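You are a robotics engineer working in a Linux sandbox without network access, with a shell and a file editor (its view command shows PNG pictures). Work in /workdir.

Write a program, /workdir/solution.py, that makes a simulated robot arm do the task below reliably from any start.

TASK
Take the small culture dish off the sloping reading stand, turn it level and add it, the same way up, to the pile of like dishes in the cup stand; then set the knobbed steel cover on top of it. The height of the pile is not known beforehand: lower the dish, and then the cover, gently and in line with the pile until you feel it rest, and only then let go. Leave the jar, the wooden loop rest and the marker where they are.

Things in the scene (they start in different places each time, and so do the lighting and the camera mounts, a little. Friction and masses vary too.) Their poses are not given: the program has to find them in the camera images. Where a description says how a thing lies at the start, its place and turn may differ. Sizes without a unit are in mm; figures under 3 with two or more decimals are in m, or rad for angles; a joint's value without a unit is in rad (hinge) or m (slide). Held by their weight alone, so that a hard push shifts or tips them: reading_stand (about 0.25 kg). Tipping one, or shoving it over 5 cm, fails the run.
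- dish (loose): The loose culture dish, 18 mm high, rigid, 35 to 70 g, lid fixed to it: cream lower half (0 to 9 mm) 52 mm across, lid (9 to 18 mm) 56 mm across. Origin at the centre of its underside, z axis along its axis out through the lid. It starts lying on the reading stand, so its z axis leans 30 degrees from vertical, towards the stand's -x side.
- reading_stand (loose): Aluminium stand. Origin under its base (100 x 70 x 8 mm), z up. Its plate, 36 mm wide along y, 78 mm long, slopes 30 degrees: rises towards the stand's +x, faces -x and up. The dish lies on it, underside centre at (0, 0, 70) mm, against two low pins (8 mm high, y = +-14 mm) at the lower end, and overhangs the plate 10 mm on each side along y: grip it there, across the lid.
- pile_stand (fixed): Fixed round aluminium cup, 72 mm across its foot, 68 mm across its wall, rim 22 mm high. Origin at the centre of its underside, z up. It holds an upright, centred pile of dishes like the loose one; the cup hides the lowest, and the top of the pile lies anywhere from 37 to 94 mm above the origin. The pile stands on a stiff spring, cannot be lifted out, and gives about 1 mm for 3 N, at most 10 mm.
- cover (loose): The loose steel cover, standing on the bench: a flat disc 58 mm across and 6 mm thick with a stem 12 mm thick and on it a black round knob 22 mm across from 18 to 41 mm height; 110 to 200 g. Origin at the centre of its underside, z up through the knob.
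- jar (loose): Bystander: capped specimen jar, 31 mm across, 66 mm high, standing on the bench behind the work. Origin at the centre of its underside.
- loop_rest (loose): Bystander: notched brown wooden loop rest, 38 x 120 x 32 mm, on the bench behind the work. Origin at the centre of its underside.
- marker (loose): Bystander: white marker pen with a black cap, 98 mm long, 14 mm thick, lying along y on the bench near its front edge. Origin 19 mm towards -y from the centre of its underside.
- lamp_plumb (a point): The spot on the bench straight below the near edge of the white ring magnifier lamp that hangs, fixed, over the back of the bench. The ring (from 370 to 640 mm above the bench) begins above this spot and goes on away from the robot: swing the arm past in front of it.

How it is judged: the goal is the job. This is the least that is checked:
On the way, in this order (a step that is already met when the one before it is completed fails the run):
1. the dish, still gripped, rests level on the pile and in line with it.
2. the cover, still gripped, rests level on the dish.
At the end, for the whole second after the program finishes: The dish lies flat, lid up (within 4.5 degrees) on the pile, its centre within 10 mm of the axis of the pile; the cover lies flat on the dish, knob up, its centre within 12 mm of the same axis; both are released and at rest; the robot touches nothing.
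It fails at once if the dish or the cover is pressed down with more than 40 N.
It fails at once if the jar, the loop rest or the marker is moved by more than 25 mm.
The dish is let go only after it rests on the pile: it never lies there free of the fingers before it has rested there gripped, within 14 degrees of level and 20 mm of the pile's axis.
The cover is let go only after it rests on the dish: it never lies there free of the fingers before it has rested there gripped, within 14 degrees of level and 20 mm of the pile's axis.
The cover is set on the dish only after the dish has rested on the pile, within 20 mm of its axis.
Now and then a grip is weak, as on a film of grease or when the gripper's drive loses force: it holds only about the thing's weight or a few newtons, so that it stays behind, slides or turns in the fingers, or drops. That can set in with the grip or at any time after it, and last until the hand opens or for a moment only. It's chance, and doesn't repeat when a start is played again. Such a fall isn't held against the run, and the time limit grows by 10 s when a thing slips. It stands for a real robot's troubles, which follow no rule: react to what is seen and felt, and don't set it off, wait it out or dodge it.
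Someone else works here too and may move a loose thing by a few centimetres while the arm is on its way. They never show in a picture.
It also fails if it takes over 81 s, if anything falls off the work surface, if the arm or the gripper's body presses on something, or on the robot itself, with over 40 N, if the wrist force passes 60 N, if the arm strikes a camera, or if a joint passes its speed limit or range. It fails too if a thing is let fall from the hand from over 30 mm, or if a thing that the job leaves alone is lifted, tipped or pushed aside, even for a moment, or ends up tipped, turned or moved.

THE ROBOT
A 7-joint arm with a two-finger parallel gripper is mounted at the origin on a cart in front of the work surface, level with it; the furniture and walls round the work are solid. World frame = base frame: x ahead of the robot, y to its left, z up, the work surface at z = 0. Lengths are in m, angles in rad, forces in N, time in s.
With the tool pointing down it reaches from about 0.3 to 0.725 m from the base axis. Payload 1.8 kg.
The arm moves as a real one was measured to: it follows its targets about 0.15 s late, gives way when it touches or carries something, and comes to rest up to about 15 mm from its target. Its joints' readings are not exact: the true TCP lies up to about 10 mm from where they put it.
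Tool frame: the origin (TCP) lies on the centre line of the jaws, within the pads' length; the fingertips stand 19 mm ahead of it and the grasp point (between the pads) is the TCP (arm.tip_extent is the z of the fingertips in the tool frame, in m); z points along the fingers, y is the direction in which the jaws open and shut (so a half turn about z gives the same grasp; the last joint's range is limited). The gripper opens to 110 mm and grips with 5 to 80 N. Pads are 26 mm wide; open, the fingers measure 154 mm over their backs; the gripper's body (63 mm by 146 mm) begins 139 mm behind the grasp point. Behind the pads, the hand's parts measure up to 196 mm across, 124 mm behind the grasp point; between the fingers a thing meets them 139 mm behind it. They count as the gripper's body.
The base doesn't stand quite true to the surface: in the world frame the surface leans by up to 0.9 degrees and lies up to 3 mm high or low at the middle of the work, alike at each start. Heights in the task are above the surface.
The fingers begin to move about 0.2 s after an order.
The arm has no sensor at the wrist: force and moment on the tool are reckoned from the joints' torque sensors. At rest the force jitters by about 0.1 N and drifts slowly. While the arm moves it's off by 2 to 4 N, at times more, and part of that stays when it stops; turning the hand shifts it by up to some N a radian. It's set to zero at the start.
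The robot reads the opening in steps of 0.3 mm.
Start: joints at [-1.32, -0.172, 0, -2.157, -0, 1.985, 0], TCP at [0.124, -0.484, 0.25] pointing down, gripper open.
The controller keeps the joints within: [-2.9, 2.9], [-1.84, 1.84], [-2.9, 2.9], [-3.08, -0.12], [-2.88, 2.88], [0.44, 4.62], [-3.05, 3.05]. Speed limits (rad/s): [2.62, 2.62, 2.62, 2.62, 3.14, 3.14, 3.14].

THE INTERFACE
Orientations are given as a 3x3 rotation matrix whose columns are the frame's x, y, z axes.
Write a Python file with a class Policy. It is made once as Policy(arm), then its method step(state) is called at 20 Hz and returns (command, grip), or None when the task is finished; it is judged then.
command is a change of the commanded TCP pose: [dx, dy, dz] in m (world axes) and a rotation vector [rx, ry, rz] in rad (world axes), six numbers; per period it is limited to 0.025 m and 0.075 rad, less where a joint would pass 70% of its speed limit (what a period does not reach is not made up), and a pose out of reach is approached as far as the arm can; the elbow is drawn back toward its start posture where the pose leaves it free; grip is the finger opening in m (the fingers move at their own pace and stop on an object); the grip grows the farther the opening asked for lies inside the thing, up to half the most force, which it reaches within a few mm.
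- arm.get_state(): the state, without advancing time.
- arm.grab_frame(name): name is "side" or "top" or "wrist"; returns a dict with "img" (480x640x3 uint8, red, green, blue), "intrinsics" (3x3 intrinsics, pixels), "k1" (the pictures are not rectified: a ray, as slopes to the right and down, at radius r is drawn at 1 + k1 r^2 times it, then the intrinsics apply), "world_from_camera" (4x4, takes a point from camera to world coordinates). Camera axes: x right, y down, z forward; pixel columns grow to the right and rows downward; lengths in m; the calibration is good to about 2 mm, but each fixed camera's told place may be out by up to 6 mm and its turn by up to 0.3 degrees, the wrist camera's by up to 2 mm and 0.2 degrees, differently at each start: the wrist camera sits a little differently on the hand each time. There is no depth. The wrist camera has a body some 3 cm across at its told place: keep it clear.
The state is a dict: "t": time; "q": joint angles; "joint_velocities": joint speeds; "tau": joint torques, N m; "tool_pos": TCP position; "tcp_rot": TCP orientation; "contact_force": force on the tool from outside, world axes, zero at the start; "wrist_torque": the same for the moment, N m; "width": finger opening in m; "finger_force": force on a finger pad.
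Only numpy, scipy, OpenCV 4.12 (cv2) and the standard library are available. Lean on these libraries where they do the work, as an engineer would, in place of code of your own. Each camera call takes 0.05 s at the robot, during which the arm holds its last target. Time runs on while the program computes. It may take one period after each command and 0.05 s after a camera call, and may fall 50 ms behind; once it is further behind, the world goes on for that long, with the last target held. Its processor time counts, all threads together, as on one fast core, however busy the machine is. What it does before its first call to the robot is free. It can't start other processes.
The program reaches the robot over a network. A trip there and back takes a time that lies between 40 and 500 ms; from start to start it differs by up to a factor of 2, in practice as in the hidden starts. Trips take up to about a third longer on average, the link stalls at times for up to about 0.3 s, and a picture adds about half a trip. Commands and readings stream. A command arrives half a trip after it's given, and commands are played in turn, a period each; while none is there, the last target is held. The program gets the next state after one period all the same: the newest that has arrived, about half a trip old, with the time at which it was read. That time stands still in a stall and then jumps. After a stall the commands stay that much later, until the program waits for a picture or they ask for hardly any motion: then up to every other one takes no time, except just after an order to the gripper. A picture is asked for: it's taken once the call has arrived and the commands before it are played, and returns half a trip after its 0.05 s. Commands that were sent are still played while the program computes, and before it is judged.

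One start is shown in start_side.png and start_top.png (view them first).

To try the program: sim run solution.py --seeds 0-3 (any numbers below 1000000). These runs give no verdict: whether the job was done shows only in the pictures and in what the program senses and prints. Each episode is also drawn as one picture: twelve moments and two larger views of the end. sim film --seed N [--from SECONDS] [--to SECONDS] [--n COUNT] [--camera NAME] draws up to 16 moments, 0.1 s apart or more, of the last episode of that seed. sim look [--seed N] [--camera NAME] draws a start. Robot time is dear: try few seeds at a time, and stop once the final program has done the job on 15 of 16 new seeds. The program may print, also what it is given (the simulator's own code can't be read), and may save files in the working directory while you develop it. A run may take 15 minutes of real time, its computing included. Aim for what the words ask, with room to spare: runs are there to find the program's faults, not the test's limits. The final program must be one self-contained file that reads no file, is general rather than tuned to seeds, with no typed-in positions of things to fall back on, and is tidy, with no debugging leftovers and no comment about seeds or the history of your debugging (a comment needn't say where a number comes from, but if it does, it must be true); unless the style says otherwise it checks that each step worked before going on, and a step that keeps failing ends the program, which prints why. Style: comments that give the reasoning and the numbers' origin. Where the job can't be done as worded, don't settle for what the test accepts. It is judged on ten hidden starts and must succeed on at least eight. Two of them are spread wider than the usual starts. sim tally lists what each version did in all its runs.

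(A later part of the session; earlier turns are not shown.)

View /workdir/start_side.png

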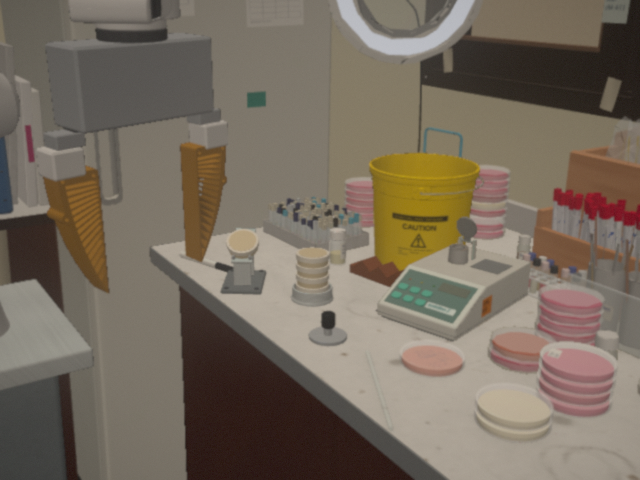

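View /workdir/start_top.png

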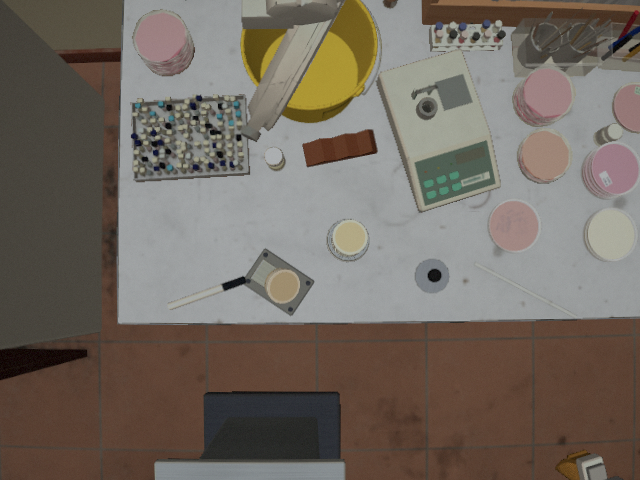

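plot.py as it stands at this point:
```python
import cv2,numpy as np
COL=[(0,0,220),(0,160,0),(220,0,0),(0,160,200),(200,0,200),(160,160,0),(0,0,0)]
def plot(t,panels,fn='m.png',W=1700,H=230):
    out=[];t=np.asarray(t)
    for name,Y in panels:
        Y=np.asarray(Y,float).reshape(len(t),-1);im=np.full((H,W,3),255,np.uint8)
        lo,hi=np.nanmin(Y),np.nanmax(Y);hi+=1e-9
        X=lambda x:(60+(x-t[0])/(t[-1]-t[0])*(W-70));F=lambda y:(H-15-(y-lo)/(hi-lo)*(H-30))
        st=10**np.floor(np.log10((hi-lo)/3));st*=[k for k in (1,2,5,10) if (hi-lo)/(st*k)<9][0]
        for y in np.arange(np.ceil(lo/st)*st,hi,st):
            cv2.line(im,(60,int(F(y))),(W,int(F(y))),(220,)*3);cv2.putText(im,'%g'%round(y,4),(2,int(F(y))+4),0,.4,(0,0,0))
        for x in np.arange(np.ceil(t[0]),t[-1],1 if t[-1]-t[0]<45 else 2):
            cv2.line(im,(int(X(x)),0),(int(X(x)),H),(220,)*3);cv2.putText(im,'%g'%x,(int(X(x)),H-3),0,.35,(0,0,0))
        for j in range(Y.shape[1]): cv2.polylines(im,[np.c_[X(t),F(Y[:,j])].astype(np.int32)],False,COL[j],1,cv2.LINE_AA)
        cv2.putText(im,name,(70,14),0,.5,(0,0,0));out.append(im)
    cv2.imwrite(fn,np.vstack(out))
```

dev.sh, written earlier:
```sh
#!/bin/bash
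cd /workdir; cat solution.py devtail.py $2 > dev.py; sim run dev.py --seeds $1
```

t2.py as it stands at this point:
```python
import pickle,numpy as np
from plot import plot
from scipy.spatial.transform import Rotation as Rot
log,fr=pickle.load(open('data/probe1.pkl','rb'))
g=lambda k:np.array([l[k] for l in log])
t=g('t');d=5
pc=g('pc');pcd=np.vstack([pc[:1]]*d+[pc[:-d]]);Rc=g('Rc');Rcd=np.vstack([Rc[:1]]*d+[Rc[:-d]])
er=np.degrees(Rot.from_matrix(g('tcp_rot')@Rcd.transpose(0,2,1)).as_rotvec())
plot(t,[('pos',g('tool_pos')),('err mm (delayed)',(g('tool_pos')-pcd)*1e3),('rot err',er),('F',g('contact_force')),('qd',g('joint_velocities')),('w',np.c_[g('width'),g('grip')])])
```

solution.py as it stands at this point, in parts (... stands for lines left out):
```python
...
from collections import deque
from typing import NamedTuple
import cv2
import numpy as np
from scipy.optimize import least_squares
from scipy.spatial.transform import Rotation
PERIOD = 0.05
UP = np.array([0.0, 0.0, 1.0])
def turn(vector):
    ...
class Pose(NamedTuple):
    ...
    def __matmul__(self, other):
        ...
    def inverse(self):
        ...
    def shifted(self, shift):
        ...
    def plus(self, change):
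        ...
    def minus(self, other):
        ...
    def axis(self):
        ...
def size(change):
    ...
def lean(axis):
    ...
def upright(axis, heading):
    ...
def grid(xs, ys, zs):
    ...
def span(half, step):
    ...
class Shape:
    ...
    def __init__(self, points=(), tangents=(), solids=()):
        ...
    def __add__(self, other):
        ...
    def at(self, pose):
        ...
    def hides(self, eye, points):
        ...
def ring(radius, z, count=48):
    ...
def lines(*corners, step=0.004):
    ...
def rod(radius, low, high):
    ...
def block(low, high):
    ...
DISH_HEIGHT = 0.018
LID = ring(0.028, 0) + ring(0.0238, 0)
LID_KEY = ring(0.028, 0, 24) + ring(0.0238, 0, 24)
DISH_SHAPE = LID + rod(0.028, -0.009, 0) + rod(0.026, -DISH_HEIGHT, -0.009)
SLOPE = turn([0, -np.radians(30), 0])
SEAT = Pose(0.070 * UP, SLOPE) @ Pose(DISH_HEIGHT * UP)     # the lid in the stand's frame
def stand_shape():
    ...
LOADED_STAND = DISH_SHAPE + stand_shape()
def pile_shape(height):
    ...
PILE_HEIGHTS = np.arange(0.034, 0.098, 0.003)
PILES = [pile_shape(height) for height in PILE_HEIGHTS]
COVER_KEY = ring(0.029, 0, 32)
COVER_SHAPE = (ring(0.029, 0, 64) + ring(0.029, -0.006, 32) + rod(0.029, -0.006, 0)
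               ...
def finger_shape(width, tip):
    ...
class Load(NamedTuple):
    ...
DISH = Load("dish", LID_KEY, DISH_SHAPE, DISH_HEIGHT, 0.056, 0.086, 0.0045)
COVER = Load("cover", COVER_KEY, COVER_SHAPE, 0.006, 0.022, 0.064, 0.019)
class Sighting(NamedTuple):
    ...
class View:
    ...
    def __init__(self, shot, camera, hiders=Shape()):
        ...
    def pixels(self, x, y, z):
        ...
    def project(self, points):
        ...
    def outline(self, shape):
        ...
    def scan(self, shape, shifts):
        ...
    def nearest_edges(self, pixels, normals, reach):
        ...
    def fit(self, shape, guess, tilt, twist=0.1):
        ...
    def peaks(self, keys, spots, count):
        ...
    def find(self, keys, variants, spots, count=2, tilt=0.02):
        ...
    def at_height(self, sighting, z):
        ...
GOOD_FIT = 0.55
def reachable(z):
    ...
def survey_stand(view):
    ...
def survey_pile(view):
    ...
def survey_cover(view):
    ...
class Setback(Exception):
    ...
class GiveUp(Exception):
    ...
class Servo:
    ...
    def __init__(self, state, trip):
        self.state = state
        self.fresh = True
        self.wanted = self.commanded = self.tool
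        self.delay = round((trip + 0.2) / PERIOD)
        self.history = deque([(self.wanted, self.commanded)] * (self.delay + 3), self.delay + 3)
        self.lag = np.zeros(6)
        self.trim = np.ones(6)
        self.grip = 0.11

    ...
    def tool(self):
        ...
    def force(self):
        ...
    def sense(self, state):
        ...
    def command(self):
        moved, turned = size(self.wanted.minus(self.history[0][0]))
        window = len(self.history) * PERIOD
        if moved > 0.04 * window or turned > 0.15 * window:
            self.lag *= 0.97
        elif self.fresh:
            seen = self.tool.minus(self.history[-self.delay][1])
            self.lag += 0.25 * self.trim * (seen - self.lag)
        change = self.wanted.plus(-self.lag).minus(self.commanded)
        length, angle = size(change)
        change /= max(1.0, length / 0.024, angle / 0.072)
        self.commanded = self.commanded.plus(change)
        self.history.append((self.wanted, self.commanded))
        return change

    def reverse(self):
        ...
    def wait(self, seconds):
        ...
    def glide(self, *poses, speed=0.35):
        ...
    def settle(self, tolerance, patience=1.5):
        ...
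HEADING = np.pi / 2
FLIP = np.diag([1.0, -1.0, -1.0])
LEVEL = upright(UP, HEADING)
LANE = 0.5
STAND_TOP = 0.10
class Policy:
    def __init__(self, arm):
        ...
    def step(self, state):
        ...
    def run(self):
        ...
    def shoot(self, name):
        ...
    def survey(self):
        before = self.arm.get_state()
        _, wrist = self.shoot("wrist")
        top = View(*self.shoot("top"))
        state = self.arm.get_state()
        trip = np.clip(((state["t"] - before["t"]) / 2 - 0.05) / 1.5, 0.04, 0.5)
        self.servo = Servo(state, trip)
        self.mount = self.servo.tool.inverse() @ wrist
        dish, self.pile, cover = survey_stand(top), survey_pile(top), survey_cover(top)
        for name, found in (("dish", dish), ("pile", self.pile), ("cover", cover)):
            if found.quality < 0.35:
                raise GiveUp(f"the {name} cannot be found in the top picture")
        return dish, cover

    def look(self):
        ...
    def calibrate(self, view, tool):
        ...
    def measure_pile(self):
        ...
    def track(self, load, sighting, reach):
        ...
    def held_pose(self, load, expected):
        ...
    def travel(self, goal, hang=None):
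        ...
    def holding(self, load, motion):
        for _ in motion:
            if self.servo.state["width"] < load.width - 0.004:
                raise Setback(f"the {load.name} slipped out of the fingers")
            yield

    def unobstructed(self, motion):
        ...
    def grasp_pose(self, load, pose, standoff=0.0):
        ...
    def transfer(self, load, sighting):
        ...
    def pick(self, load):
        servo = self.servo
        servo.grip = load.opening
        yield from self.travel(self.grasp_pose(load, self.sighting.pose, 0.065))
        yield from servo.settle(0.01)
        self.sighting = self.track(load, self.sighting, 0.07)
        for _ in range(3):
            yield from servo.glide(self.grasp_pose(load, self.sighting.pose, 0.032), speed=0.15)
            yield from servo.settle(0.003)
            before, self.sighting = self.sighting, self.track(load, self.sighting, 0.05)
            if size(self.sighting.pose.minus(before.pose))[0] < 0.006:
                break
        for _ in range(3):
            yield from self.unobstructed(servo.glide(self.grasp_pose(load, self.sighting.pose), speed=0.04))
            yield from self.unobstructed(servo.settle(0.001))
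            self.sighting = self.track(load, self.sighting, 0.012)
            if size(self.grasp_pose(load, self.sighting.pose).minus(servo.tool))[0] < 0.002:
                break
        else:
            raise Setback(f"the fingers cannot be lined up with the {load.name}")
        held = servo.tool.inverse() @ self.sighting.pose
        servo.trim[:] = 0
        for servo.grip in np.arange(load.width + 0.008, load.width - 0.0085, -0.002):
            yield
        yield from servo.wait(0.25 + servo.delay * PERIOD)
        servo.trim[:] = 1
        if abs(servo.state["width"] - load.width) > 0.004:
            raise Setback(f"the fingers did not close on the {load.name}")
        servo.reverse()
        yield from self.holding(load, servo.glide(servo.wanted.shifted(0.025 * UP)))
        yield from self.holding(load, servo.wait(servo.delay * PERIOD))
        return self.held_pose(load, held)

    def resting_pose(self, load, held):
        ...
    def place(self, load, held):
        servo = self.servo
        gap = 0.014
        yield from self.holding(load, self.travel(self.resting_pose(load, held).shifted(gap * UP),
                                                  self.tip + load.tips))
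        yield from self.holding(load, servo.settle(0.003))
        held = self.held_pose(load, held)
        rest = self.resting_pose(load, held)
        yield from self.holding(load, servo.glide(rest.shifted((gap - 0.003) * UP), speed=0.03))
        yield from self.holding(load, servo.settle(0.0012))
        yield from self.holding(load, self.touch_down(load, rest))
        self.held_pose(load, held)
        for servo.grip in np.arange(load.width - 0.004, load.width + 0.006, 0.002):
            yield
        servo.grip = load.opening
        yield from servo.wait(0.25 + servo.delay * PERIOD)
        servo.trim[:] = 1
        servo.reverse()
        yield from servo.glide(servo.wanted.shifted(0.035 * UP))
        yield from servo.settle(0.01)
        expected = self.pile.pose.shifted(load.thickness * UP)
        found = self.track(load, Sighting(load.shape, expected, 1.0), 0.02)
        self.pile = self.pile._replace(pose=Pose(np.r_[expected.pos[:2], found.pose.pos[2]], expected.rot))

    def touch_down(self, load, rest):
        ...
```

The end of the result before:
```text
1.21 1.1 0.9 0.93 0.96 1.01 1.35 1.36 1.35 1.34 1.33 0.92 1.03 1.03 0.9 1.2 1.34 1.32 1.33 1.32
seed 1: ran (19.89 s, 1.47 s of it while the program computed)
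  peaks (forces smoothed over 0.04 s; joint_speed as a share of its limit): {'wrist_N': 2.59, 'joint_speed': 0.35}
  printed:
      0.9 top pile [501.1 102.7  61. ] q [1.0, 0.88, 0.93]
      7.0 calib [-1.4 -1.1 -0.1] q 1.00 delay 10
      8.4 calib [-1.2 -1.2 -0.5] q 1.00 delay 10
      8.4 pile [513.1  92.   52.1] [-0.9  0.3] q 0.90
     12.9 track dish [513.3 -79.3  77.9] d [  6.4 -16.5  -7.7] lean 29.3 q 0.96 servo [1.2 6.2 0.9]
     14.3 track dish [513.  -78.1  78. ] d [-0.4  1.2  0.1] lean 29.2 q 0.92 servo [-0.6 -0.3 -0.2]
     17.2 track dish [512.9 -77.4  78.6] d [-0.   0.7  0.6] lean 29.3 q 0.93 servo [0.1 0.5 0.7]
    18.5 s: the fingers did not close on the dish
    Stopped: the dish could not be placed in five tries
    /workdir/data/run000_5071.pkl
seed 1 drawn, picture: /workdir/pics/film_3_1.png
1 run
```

```bash
cd /workdir; cat > show.py <<'E'
import pickle,sys,glob,numpy as np,cv2
from plot import plot
from scipy.spatial.transform import Rotation as Rot
fn=sorted(glob.glob('data/run%s*'%(sys.argv[1] if len(sys.argv)>1 else '')))[-1]
L=pickle.load(open(fn,'rb'));log=L['states']
if len(sys.argv)>3: log=[l for l in log if float(sys.argv[2])<=l['t']<=float(sys.argv[3])]
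g=lambda k:np.array([l[k] for l in log]);t=g('t');d=5
w=g('want');wd=np.vstack([w[:1]]*d+[w[:-d]])
plot(t,[('pos',g('tool_pos')),('err mm (delayed)',np.clip((g('tool_pos')-wd)*1e3,-12,12)),('lag',g('lag')[:,:3]*1e3),('F',g('contact_force')),('w',np.c_[g('width'),g('grip')]*1e3),('ff',g('finger_force'))],H=200)
ims=[]
for i,s in enumerate(L['shots']):
    fs=[f for f in L['fits'] if f['shot']==i and len(f['px'])]
    if not fs or s['name']!='wrist': continue
    if len(sys.argv)>3 and not float(sys.argv[2])<=fs[-1]['t']<=float(sys.argv[3]): continue
    uv=fs[-1]['px'];h=80;S=2.5
    o=np.clip(((uv.min(0)+uv.max(0))/2).astype(int),h,[640-h,480-h])-h
    im=cv2.resize(s['img'][o[1]:o[1]+2*h,o[0]:o[0]+2*h,::-1].copy(),None,fx=S,fy=S,interpolation=cv2.INTER_CUBIC)
    for q in uv: cv2.circle(im,tuple(np.round((q-o+.5)*S-.5).astype(int).tolist()),1,(0,0,255),-1)
    cv2.putText(im,'%d t%.1f q%.2f'%(i,fs[-1]['t'],fs[-1]['q']),(4,16),0,.5,(255,0,0));ims.append(im)
while len(ims)%5: ims.append(ims[0]*0)
if ims: cv2.imwrite('m2.png',np.vstack([np.hstack(ims[i:i+5]) for i in range(0,len(ims),5)]))
E
python3 show.py; python3 - <<'E'
import pickle,glob
L=pickle.load(open(sorted(glob.glob('/workdir/data/run*'))[-1],'rb'))
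for l in L['states'][-30:]: print(round(l['t'],2),round(l['grip']*1e3,1),round(l['width']*1e3,1),round(l['finger_force'],1),l['contact_force'].round(1))
print([l['t'] for l in L['states'][:12]])
E
```

View /workdir/m.png

View /workdir/m2.png

```text
16.94 86.0 86.1 0.0 [-5.2  6.2  2.5]
16.99 86.0 86.1 0.0 [-5.3  5.7  2.6]
17.04 86.0 86.1 0.0 [-5.1  5.8  2.8]
17.09 86.0 86.1 0.0 [-5.   5.8  2.5]
17.14 86.0 86.1 0.0 [-5.1  6.2  2.7]
17.19 64.0 86.1 0.0 [-4.9  6.7  2.6]
17.38 62.0 86.1 0.0 [-4.2  6.7  1.9]
17.43 60.0 86.1 0.0 [-4.3  6.7  2.2]
17.48 58.0 86.1 0.0 [-4.2  6.9  2.2]
17.53 56.0 86.1 0.0 [-4.1  6.9  2.2]
17.58 54.0 86.1 0.0 [-4.   7.   2.2]
17.63 52.0 79.2 0.0 [-4.2  7.1  2.1]
17.68 50.0 68.1 0.0 [-4.3  7.   1.9]
17.73 48.0 62.9 0.0 [-4.3  7.2  2. ]
17.78 48.0 59.9 0.0 [-4.2  7.4  2. ]
17.83 48.0 57.6 0.0 [-4.3  7.4  2.2]
17.88 48.0 55.6 0.0 [-4.3  7.3  2.1]
17.93 48.0 53.3 3.1 [-4.7  7.7  2.5]
17.98 48.0 51.5 28.9 [-4.9  7.2  2.4]
18.03 48.0 51.2 40.0 [-4.7  7.4  2.1]
18.08 48.0 51.2 40.0 [-4.7  7.3  2. ]
18.13 48.0 51.2 40.0 [-4.6  7.3  2. ]
18.18 48.0 51.2 40.0 [-4.6  7.1  1.9]
18.23 48.0 51.2 40.0 [-4.6  7.1  2. ]
18.28 48.0 51.2 40.0 [-4.5  7.1  2.1]
18.33 48.0 51.2 40.0 [-4.6  7.   2. ]
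18.38 48.0 51.2 40.0 [-4.7  7.1  2.1]
18.43 48.0 51.2 40.0 [-4.7  7.   2. ]
18.48 48.0 51.2 40.0 [-4.7  7.   2. ]
18.53 48.0 51.2 40.0 [-4.7  7.   2.1]
[0.0, 1.4417, 1.4917, 1.5417, 1.5917, 1.6417, 1.6833, 1.7417, 1.7917, 1.8417, 1.8917, 1.9417]
```

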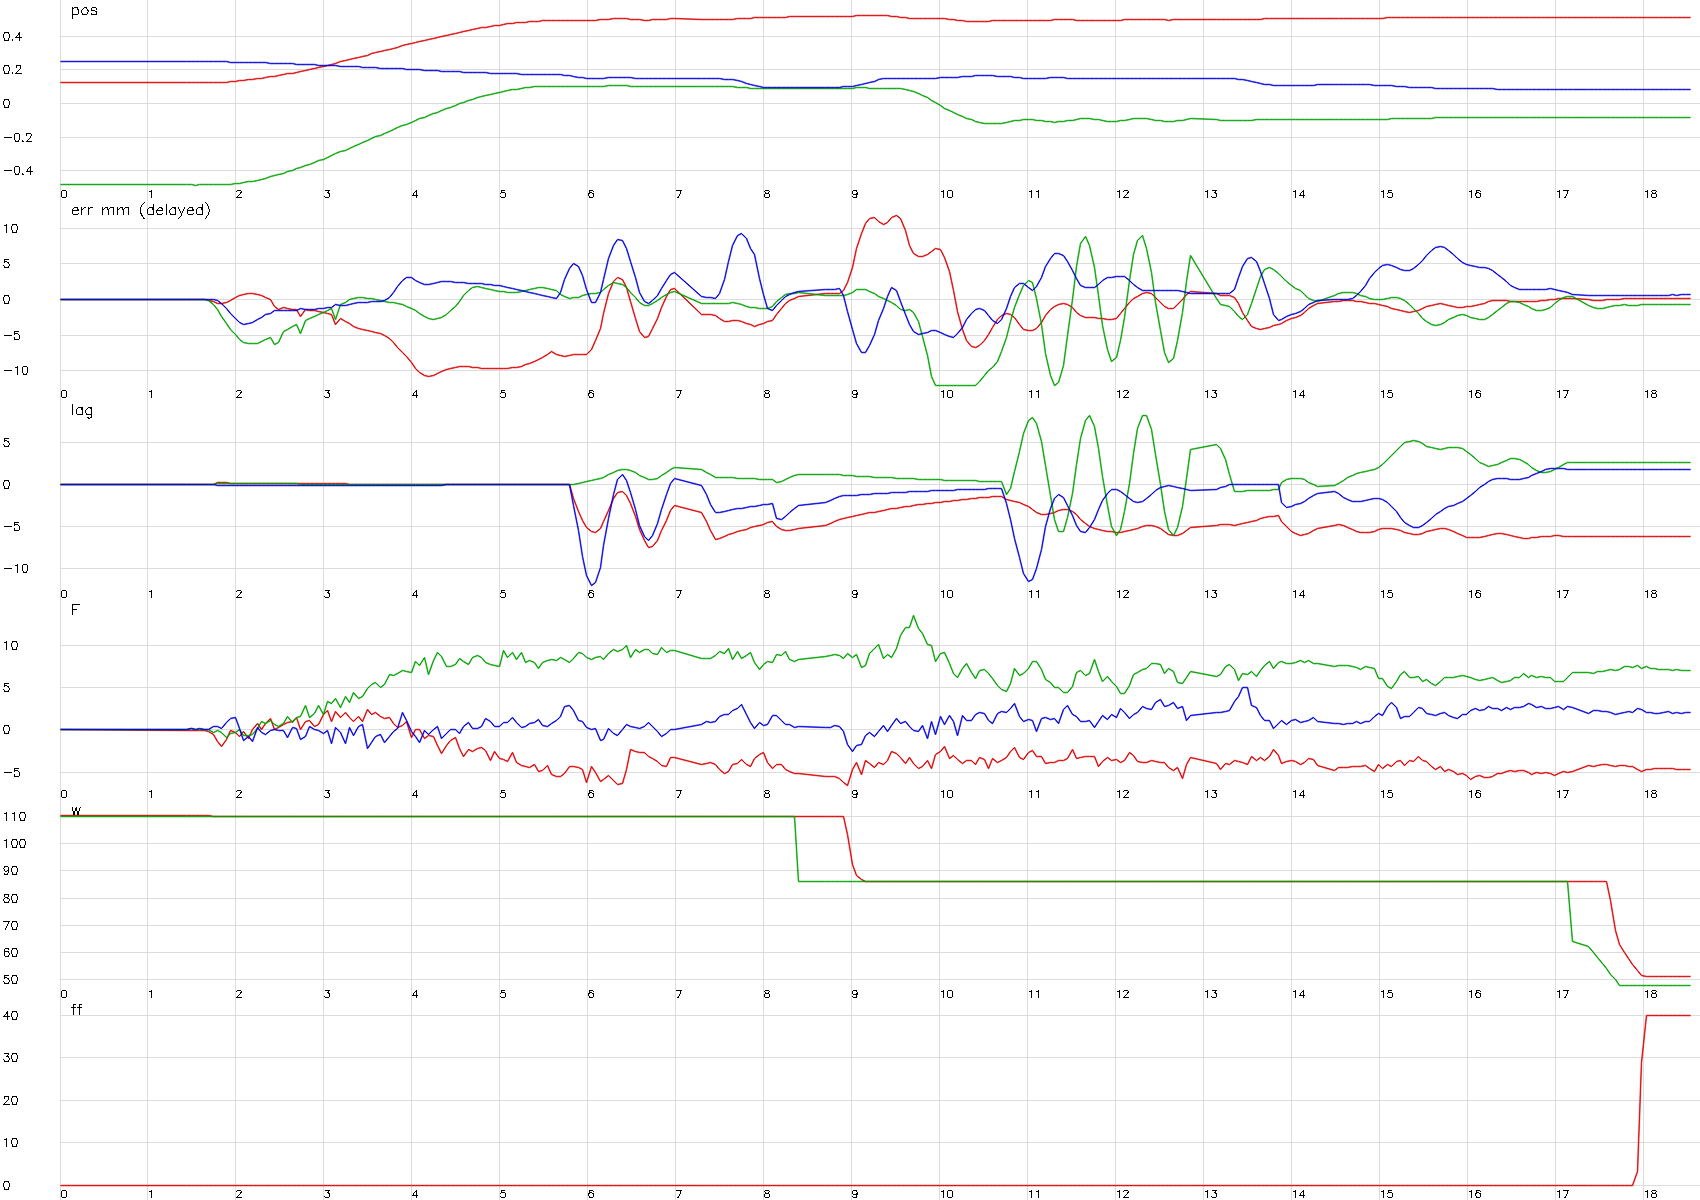

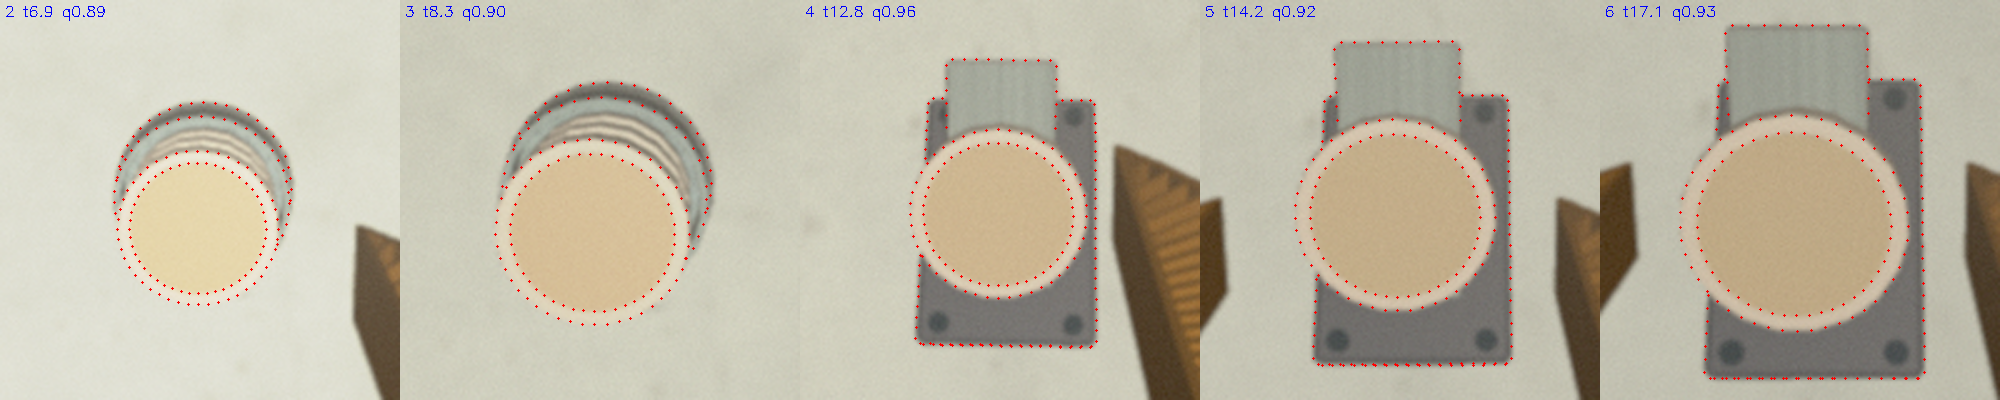

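```bash
cd /workdir; python3 - <<'E'
s=open('solution.py').read()
def rep(a,b,n=1):
    global s
    assert s.count(a)>=1,a
    s=s.replace(a,b)
rep('''        before = self.arm.get_state()
        _, wrist = self.shoot("wrist")
        top = View(*self.shoot("top"))
        state = self.arm.get_state()
        trip = np.clip(((state["t"] - before["t"]) / 2 - 0.05) / 1.5, 0.04, 0.5)
        self.servo = Servo(state, trip)
''','''        start = self.arm.get_state()["t"]
        _, wrist = self.shoot("wrist")
        between = self.arm.get_state()["t"]
        shot = self.shoot("top")
        state = self.arm.get_state()
        trip = np.clip((min(between - start, state["t"] - between) - 0.05) / 1.5, 0.04, 0.5)
        self.servo = Servo(state, trip)
        top = View(*shot)
''')
rep('''deque([(self.wanted, self.commanded)] * (self.delay + 3), self.delay + 3)''','''deque([self.wanted] * (self.delay + 1), self.delay + 1)''')
rep("self.history[0][0]","self.history[0]")
rep('''            seen = self.tool.minus(self.history[-self.delay][1])
            self.lag += 0.25 * self.trim * (seen - self.lag)
''','''            self.lag += 0.55 / self.delay * self.trim * self.tool.minus(self.history[-self.delay])
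''')
rep("self.history.append((self.wanted, self.commanded))","self.history.append(self.wanted)")
rep('''< load.width - 0.004:
                raise Setback(f"the {load.name} slipped''','''< load.width - 0.010:
                raise Setback(f"the {load.name} slipped''')
rep("np.arange(load.width + 0.008, load.width - 0.0085, -0.002)","np.arange(load.width + 0.006, load.width - 0.0145, -0.002)")
rep('''abs(servo.state["width"] - load.width) > 0.004''','''not -0.010 < servo.state["width"] - load.width < 0.003''')
rep("np.arange(load.width - 0.004, load.width + 0.006, 0.002)","np.arange(load.width - 0.006, load.width + 0.006, 0.002)")
open('solution.py','w').write(s)
E
./dev.sh 1; python3 show.py
```

View /workdir/m.png

View /workdir/m2.png

```text
seed 1: ran (46.11 s, 0.57 s of it while the program computed)
  peaks (forces smoothed over 0.04 s; joint_speed as a share of its limit): {'wrist_N': 4.04, 'joint_speed': 0.35}
  printed:
      0.3 top pile [501.1 102.7  61. ] q [1.0, 0.88, 0.93]
      5.7 calib [-1.4 -1.1 -0.2] q 1.00 delay 5
      7.1 calib [-1.2 -1.2 -0.5] q 1.00 delay 5
      7.1 pile [513.   92.2  52.5] [-1.3 -0.1] q 0.91
     10.0 track dish [513.1 -79.1  77.2] d [  6.1 -16.3  -8.4] lean 29.2 q 0.94 servo [-2.5 -0.3 -0.6]
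     11.2 track dish [512.9 -78.1  77.6] d [-0.2  1.   0.4] lean 29.2 q 0.95 servo [-0.6 -1.  -1.1]
     14.4 track dish [512.8 -77.4  78.7] d [-0.1  0.7  1.1] lean 29.3 q 0.93 servo [1.5 0.7 0. ]
     16.2 held [ 0.1 -0.4  5.2] [1.2 0.8] q 0.98 w 51.2 ff 40.0
     19.5 held [-0.  -0.4  5.5] [1.1 0.9] q 0.95 w 51.2 ff 40.0
     22.9 touch [-0.7 -1.5  0.8] dF [-0.4  0.   5.9]
     22.9 held [ 0.1 -0.4  5.1] [1.1 0.7] q 0.93 w 51.2 ff 40.6
     24.7 track dish [512.8  90.   69.8] d [-0.2 -2.2 -0.7] lean 1.4 q 0.95 servo [-0.9 -3.4 -3.1]
     28.7 track cover [ 481.4 -355.6    3.1] d [  8.1 -18.9  -2.9] lean 0.5 q 0.79 servo [ 1.2 -1.4 -1.3]
     30.4 track cover [ 480.8 -355.1    2. ] d [-0.6  0.6 -1.1] lean 0.7 q 0.79 servo [ 2.   0.8 -0. ]
     33.6 track cover [ 480.8 -353.9    2.1] d [0.  1.2 0.1] lean 0.7 q 0.73 servo [ 1.1 -0.8 -1.1]
     34.1 track cover [ 480.9 -353.9    2.1] d [ 0.1 -0.1 -0. ] lean 0.7 q 0.70 servo [ 0.   0.3 -0.1]
     36.0 held [-0.5 -0.3 38.2] [-5.9 -0.3] q 0.66 w 18.0 ff 40.0
     40.4 held [-0.6 -0.4 40.9] [-9.2 -0.8] q 0.75 w 18.0 ff 40.0
     44.5 touch [ 1.7 -0.1 -1.4] dF [-0.2 -1.6  3.4]
    44.5 s: the cover cannot be seen between the fingers
    Stopped: the cover could not be placed in five tries
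    /workdir/data/run001_5071.pkl
seed 1 drawn, picture: /workdir/pics/film_4_1.png
1 run
```

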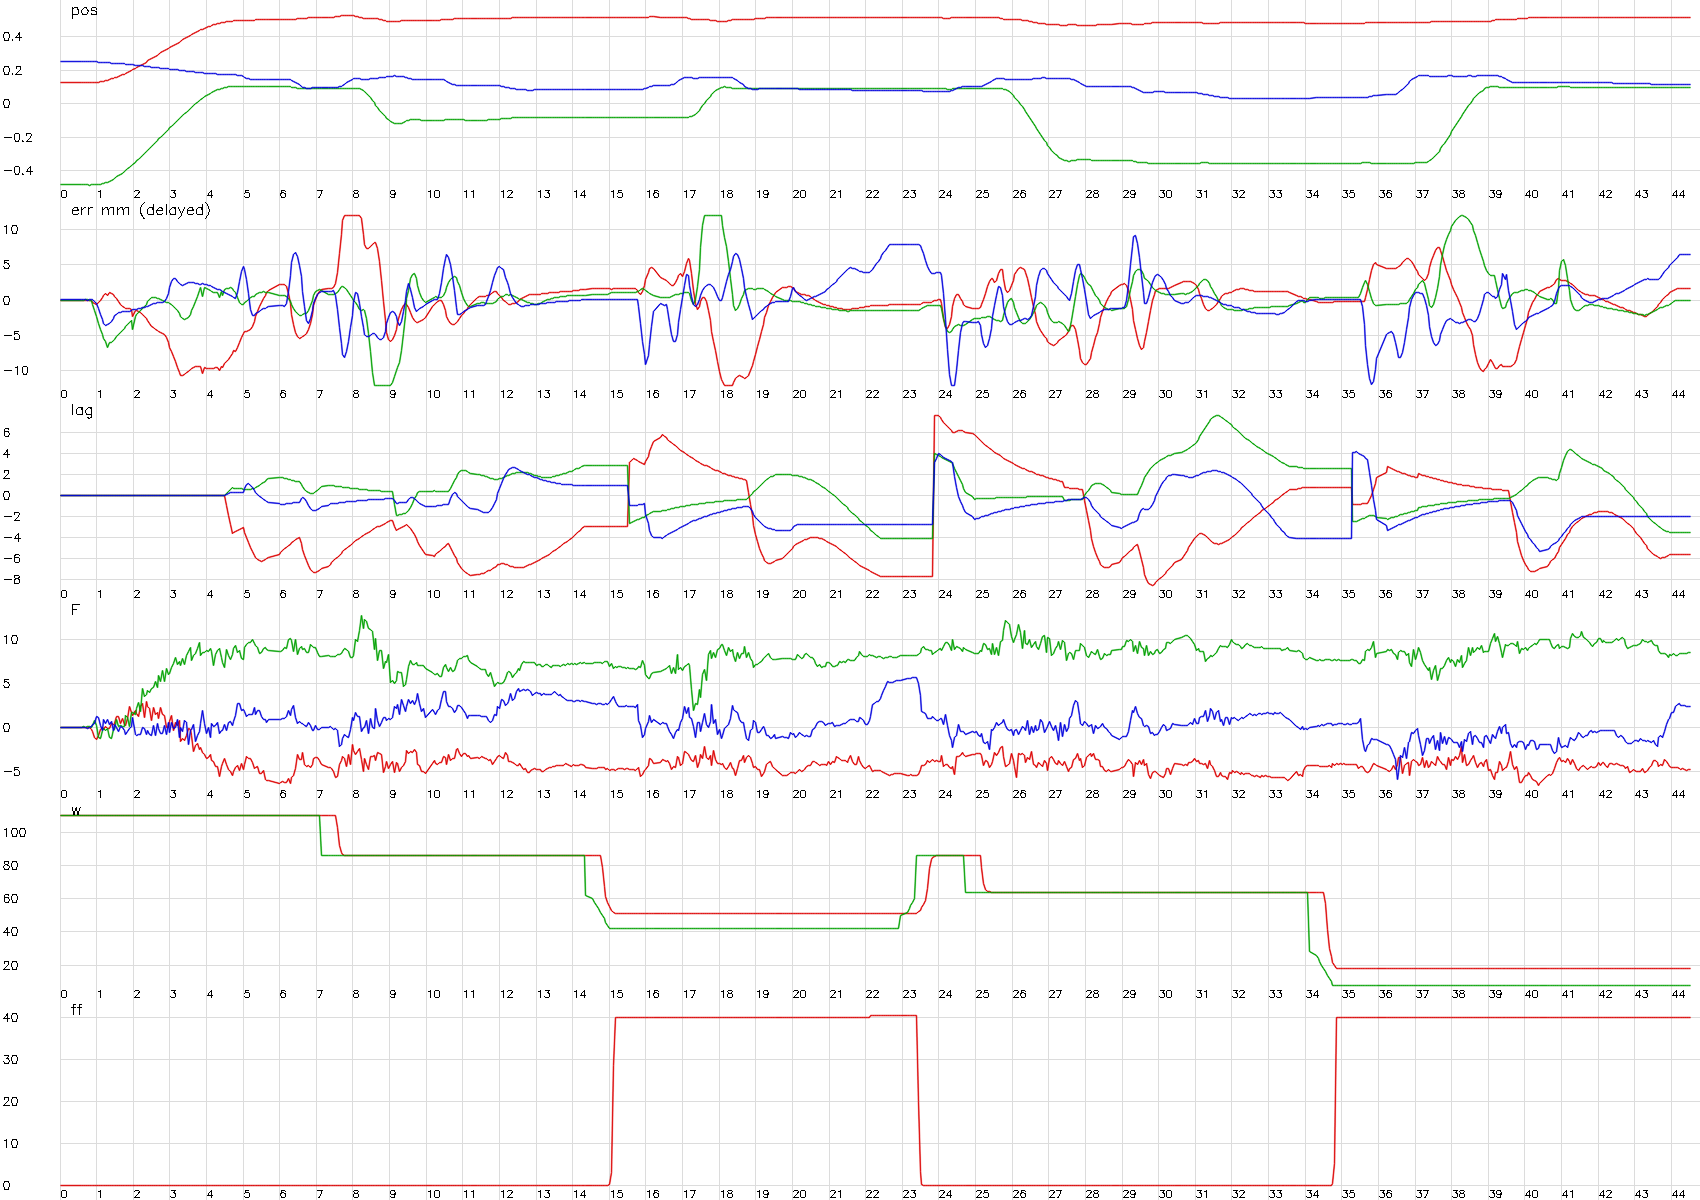

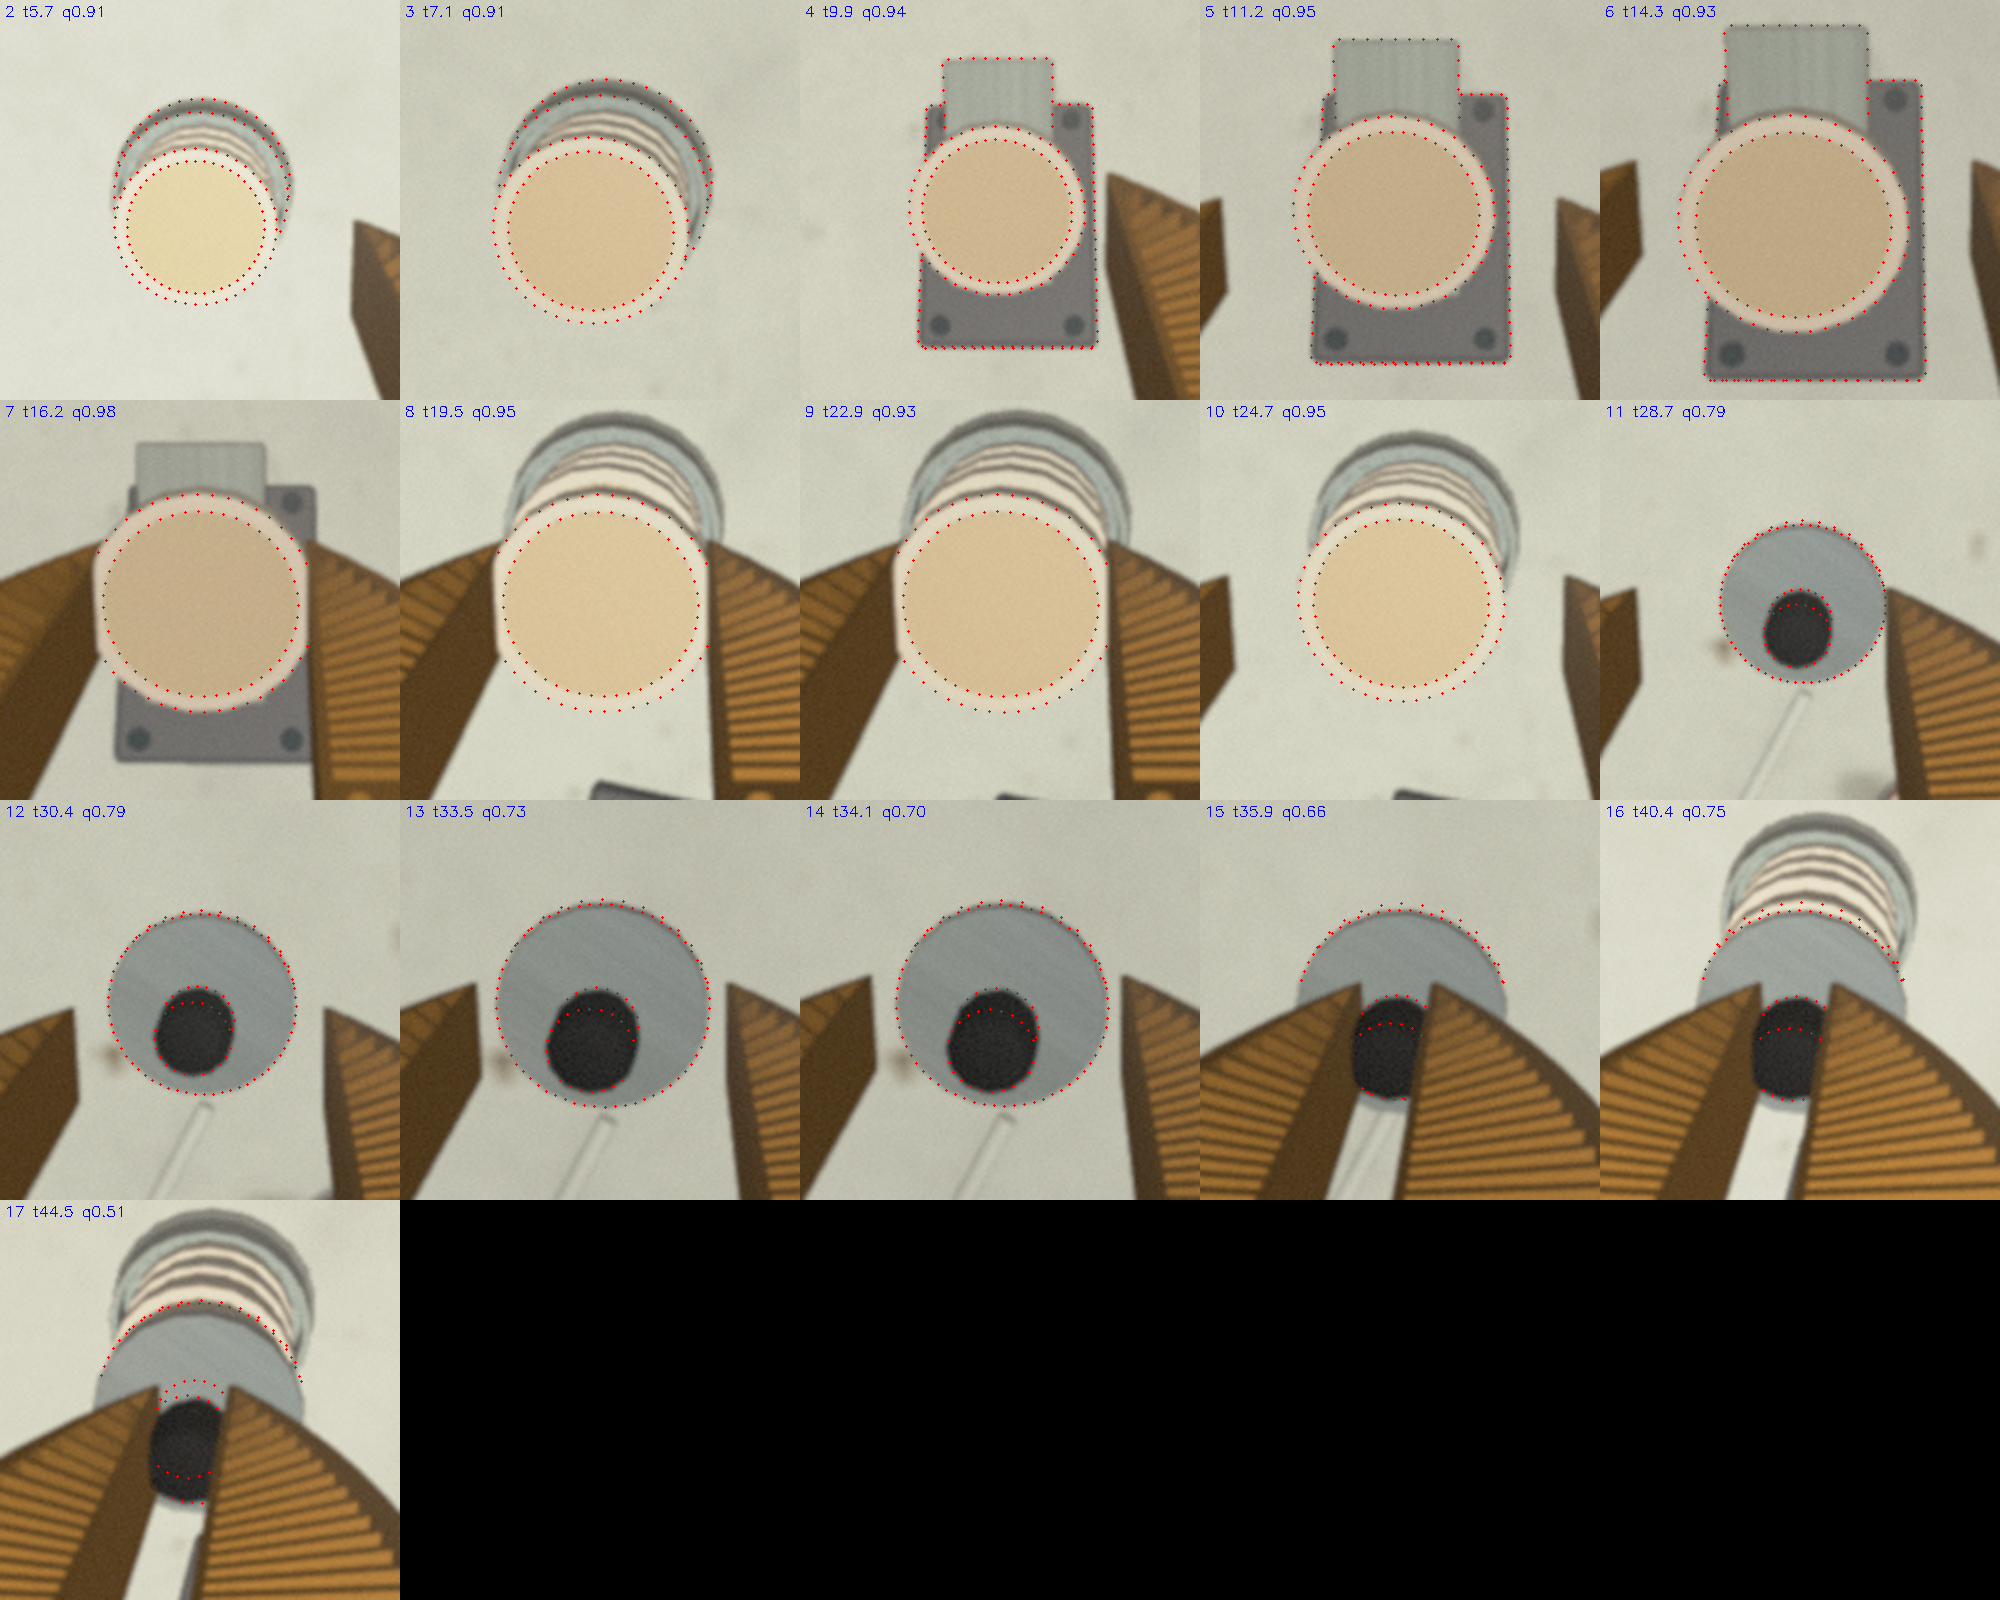

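```bash
cd /workdir; cat > t6.py <<'E'
import pickle,glob
from solution import *
np.set_printoptions(precision=1,suppress=True,linewidth=150)
L=pickle.load(open(glob.glob('data/run001*')[0],'rb'))
def view(i):
    s=L['shots'][i];T=s['world_from_camera'];st=s['state']
    return View(s,Pose(T[:3,3]-st['tcp_rot']@s['err'],T[:3,:3])),Pose(st['tool_pos'],st['tcp_rot'])
def arc(r,z,sg,n):
    a=ring(r,z,n);k=a.points[:,0]*sg>0.2*r;return Shape(a.points[k],a.tangents[k])
ims=[]
for i in (11,12,13):
    v,tool=view(i);f=[f for f in L['fits'] if f['shot']==i][-1]
    pose=v.fit(ring(.029,0,64),Pose(f['pos'],upright(np.array([-.015,0,1]),np.pi/2)),.002).pose
    print(i,pose.pos*1e3)
    for nm,sh in dict(top=ring(.029,0,16),bot=arc(.029,-.006,1,24),klow=arc(.011,.015,1,24),khigh=arc(.011,.032,-1,24),side=lines((0,.011,.016),(0,.011,.031))+lines((0,-.011,.031),(0,-.011,.016))).items():
        pts,px,n=v.outline(sh.at(pose));o,w=v.nearest_edges(px,n,2.5)
        out=np.sign(((px-v.project(pose.pos[None]+UP*(.023 if nm[0] in 'ks' else 0)))*n).sum(1));print('  ',nm,o*out)
for i in (13,15,16):
    ims.append(cv2.resize(L['shots'][i]['img'][200:320,225:345,::-1].copy(),None,fx=5,fy=5,interpolation=cv2.INTER_CUBIC))
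cv2.imwrite('m.png',np.hstack(ims))
# finger back profile on the camera side (x=+0.013)
v,tool=view(16);w=L['shots'][16]['state']['width']
img=v.img.astype(int);m=(img[...,0]-img[...,2]>35)&(img[...,1]-img[...,2]>15)
for z in (.015,.01,0,-.02,-.04,-.06,-.08):
    ys=np.arange(.001,.05,.0005);px=v.project((np.c_[ys*0+.013,w/2+ys,ys*0+z]@tool.rot.T+tool.pos)).round().astype(int)
    k=m[px[:,1],px[:,0]];print(z,ys[k].max() if k.any() else None)
E
python3 t6.py
```

View /workdir/m.png

```text
11 [ 481.5 -355.     4.4]
   top [ 0.1 -0.1 -0.1 -0.1  0.  -0.1  0.1  0.1 -0.   0.1 -0.1 -0.7 -0.  -0.3  0.3  0.3]
   bot [-1.3 -1.1 -0.9 -0.7 -0.5  0.3 -0.6 -0.9 -0.9 -1.3 -1.5]
   klow [-1.7 -1.9 -1.7 -1.6 -1.3 -0.9 -1.3 -1.7 -1.6 -1.8 -1.9]
   khigh [-0.9 -0.6 -0.8 -0.6 -0.5 -0.4 -0.6 -0.6 -0.7 -0.5 -0.8]
   side [-0.1 -0.1 -0.2 -0.4 -0.2 -0.3 -0.5 -0.7]
12 [ 481.  -354.6    3. ]
   top [ 0.2 -0.1 -0.2 -0.3  0.1 -0.3  0.1  0.3 -0.2  0.5 -0.3 -0.2 -0.6 -0.   0.4  0.3]
   bot [-1.2 -1.1 -0.8 -0.7 -0.1  0.6 -0.6 -0.9 -0.8 -1.2 -1.4]
   klow [-1.8 -1.9 -1.6 -1.4 -1.  -0.5 -1.3 -1.7 -1.7 -1.8 -1.9]
   khigh [-1.  -0.6 -0.7 -0.5 -0.6 -0.6 -0.7 -0.7 -0.6 -0.5 -0.8]
   side [ 0.5  0.3  0.1 -0.3 -0.  -0.1 -0.3 -0.7]
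13 [ 480.9 -353.4    3. ]
   top [ 0.1 -0.1 -0.2 -0.3  0.2 -0.2  0.1  0.4  0.2  0.2 -0.3 -0.5 -0.5 -0.1  0.6  0.5]
   bot [-1.7 -1.3 -1.  -0.9 -0.1  1.  -0.8 -1.1 -1.  -1.5 -1.7]
   klow [-2.2 -2.3 -1.8 -1.9 -1.1 -0.7 -1.6 -2.1 -2.2 -2.1 -2.1]
   khigh [-1.1 -0.8 -0.7 -0.4 -0.7 -0.4 -0.7 -0.6 -0.7 -0.7 -0.8]
   side [ 0.6  0.4  0.3 -0.2 -0.1 -0.1 -0.3 -0.9]
0.015 0.0025
0.01 0.0045000000000000005
0 0.010000000000000002
-0.02 0.0205
-0.04 0.0275
-0.06 0.034
-0.08 0.036500000000000005
```

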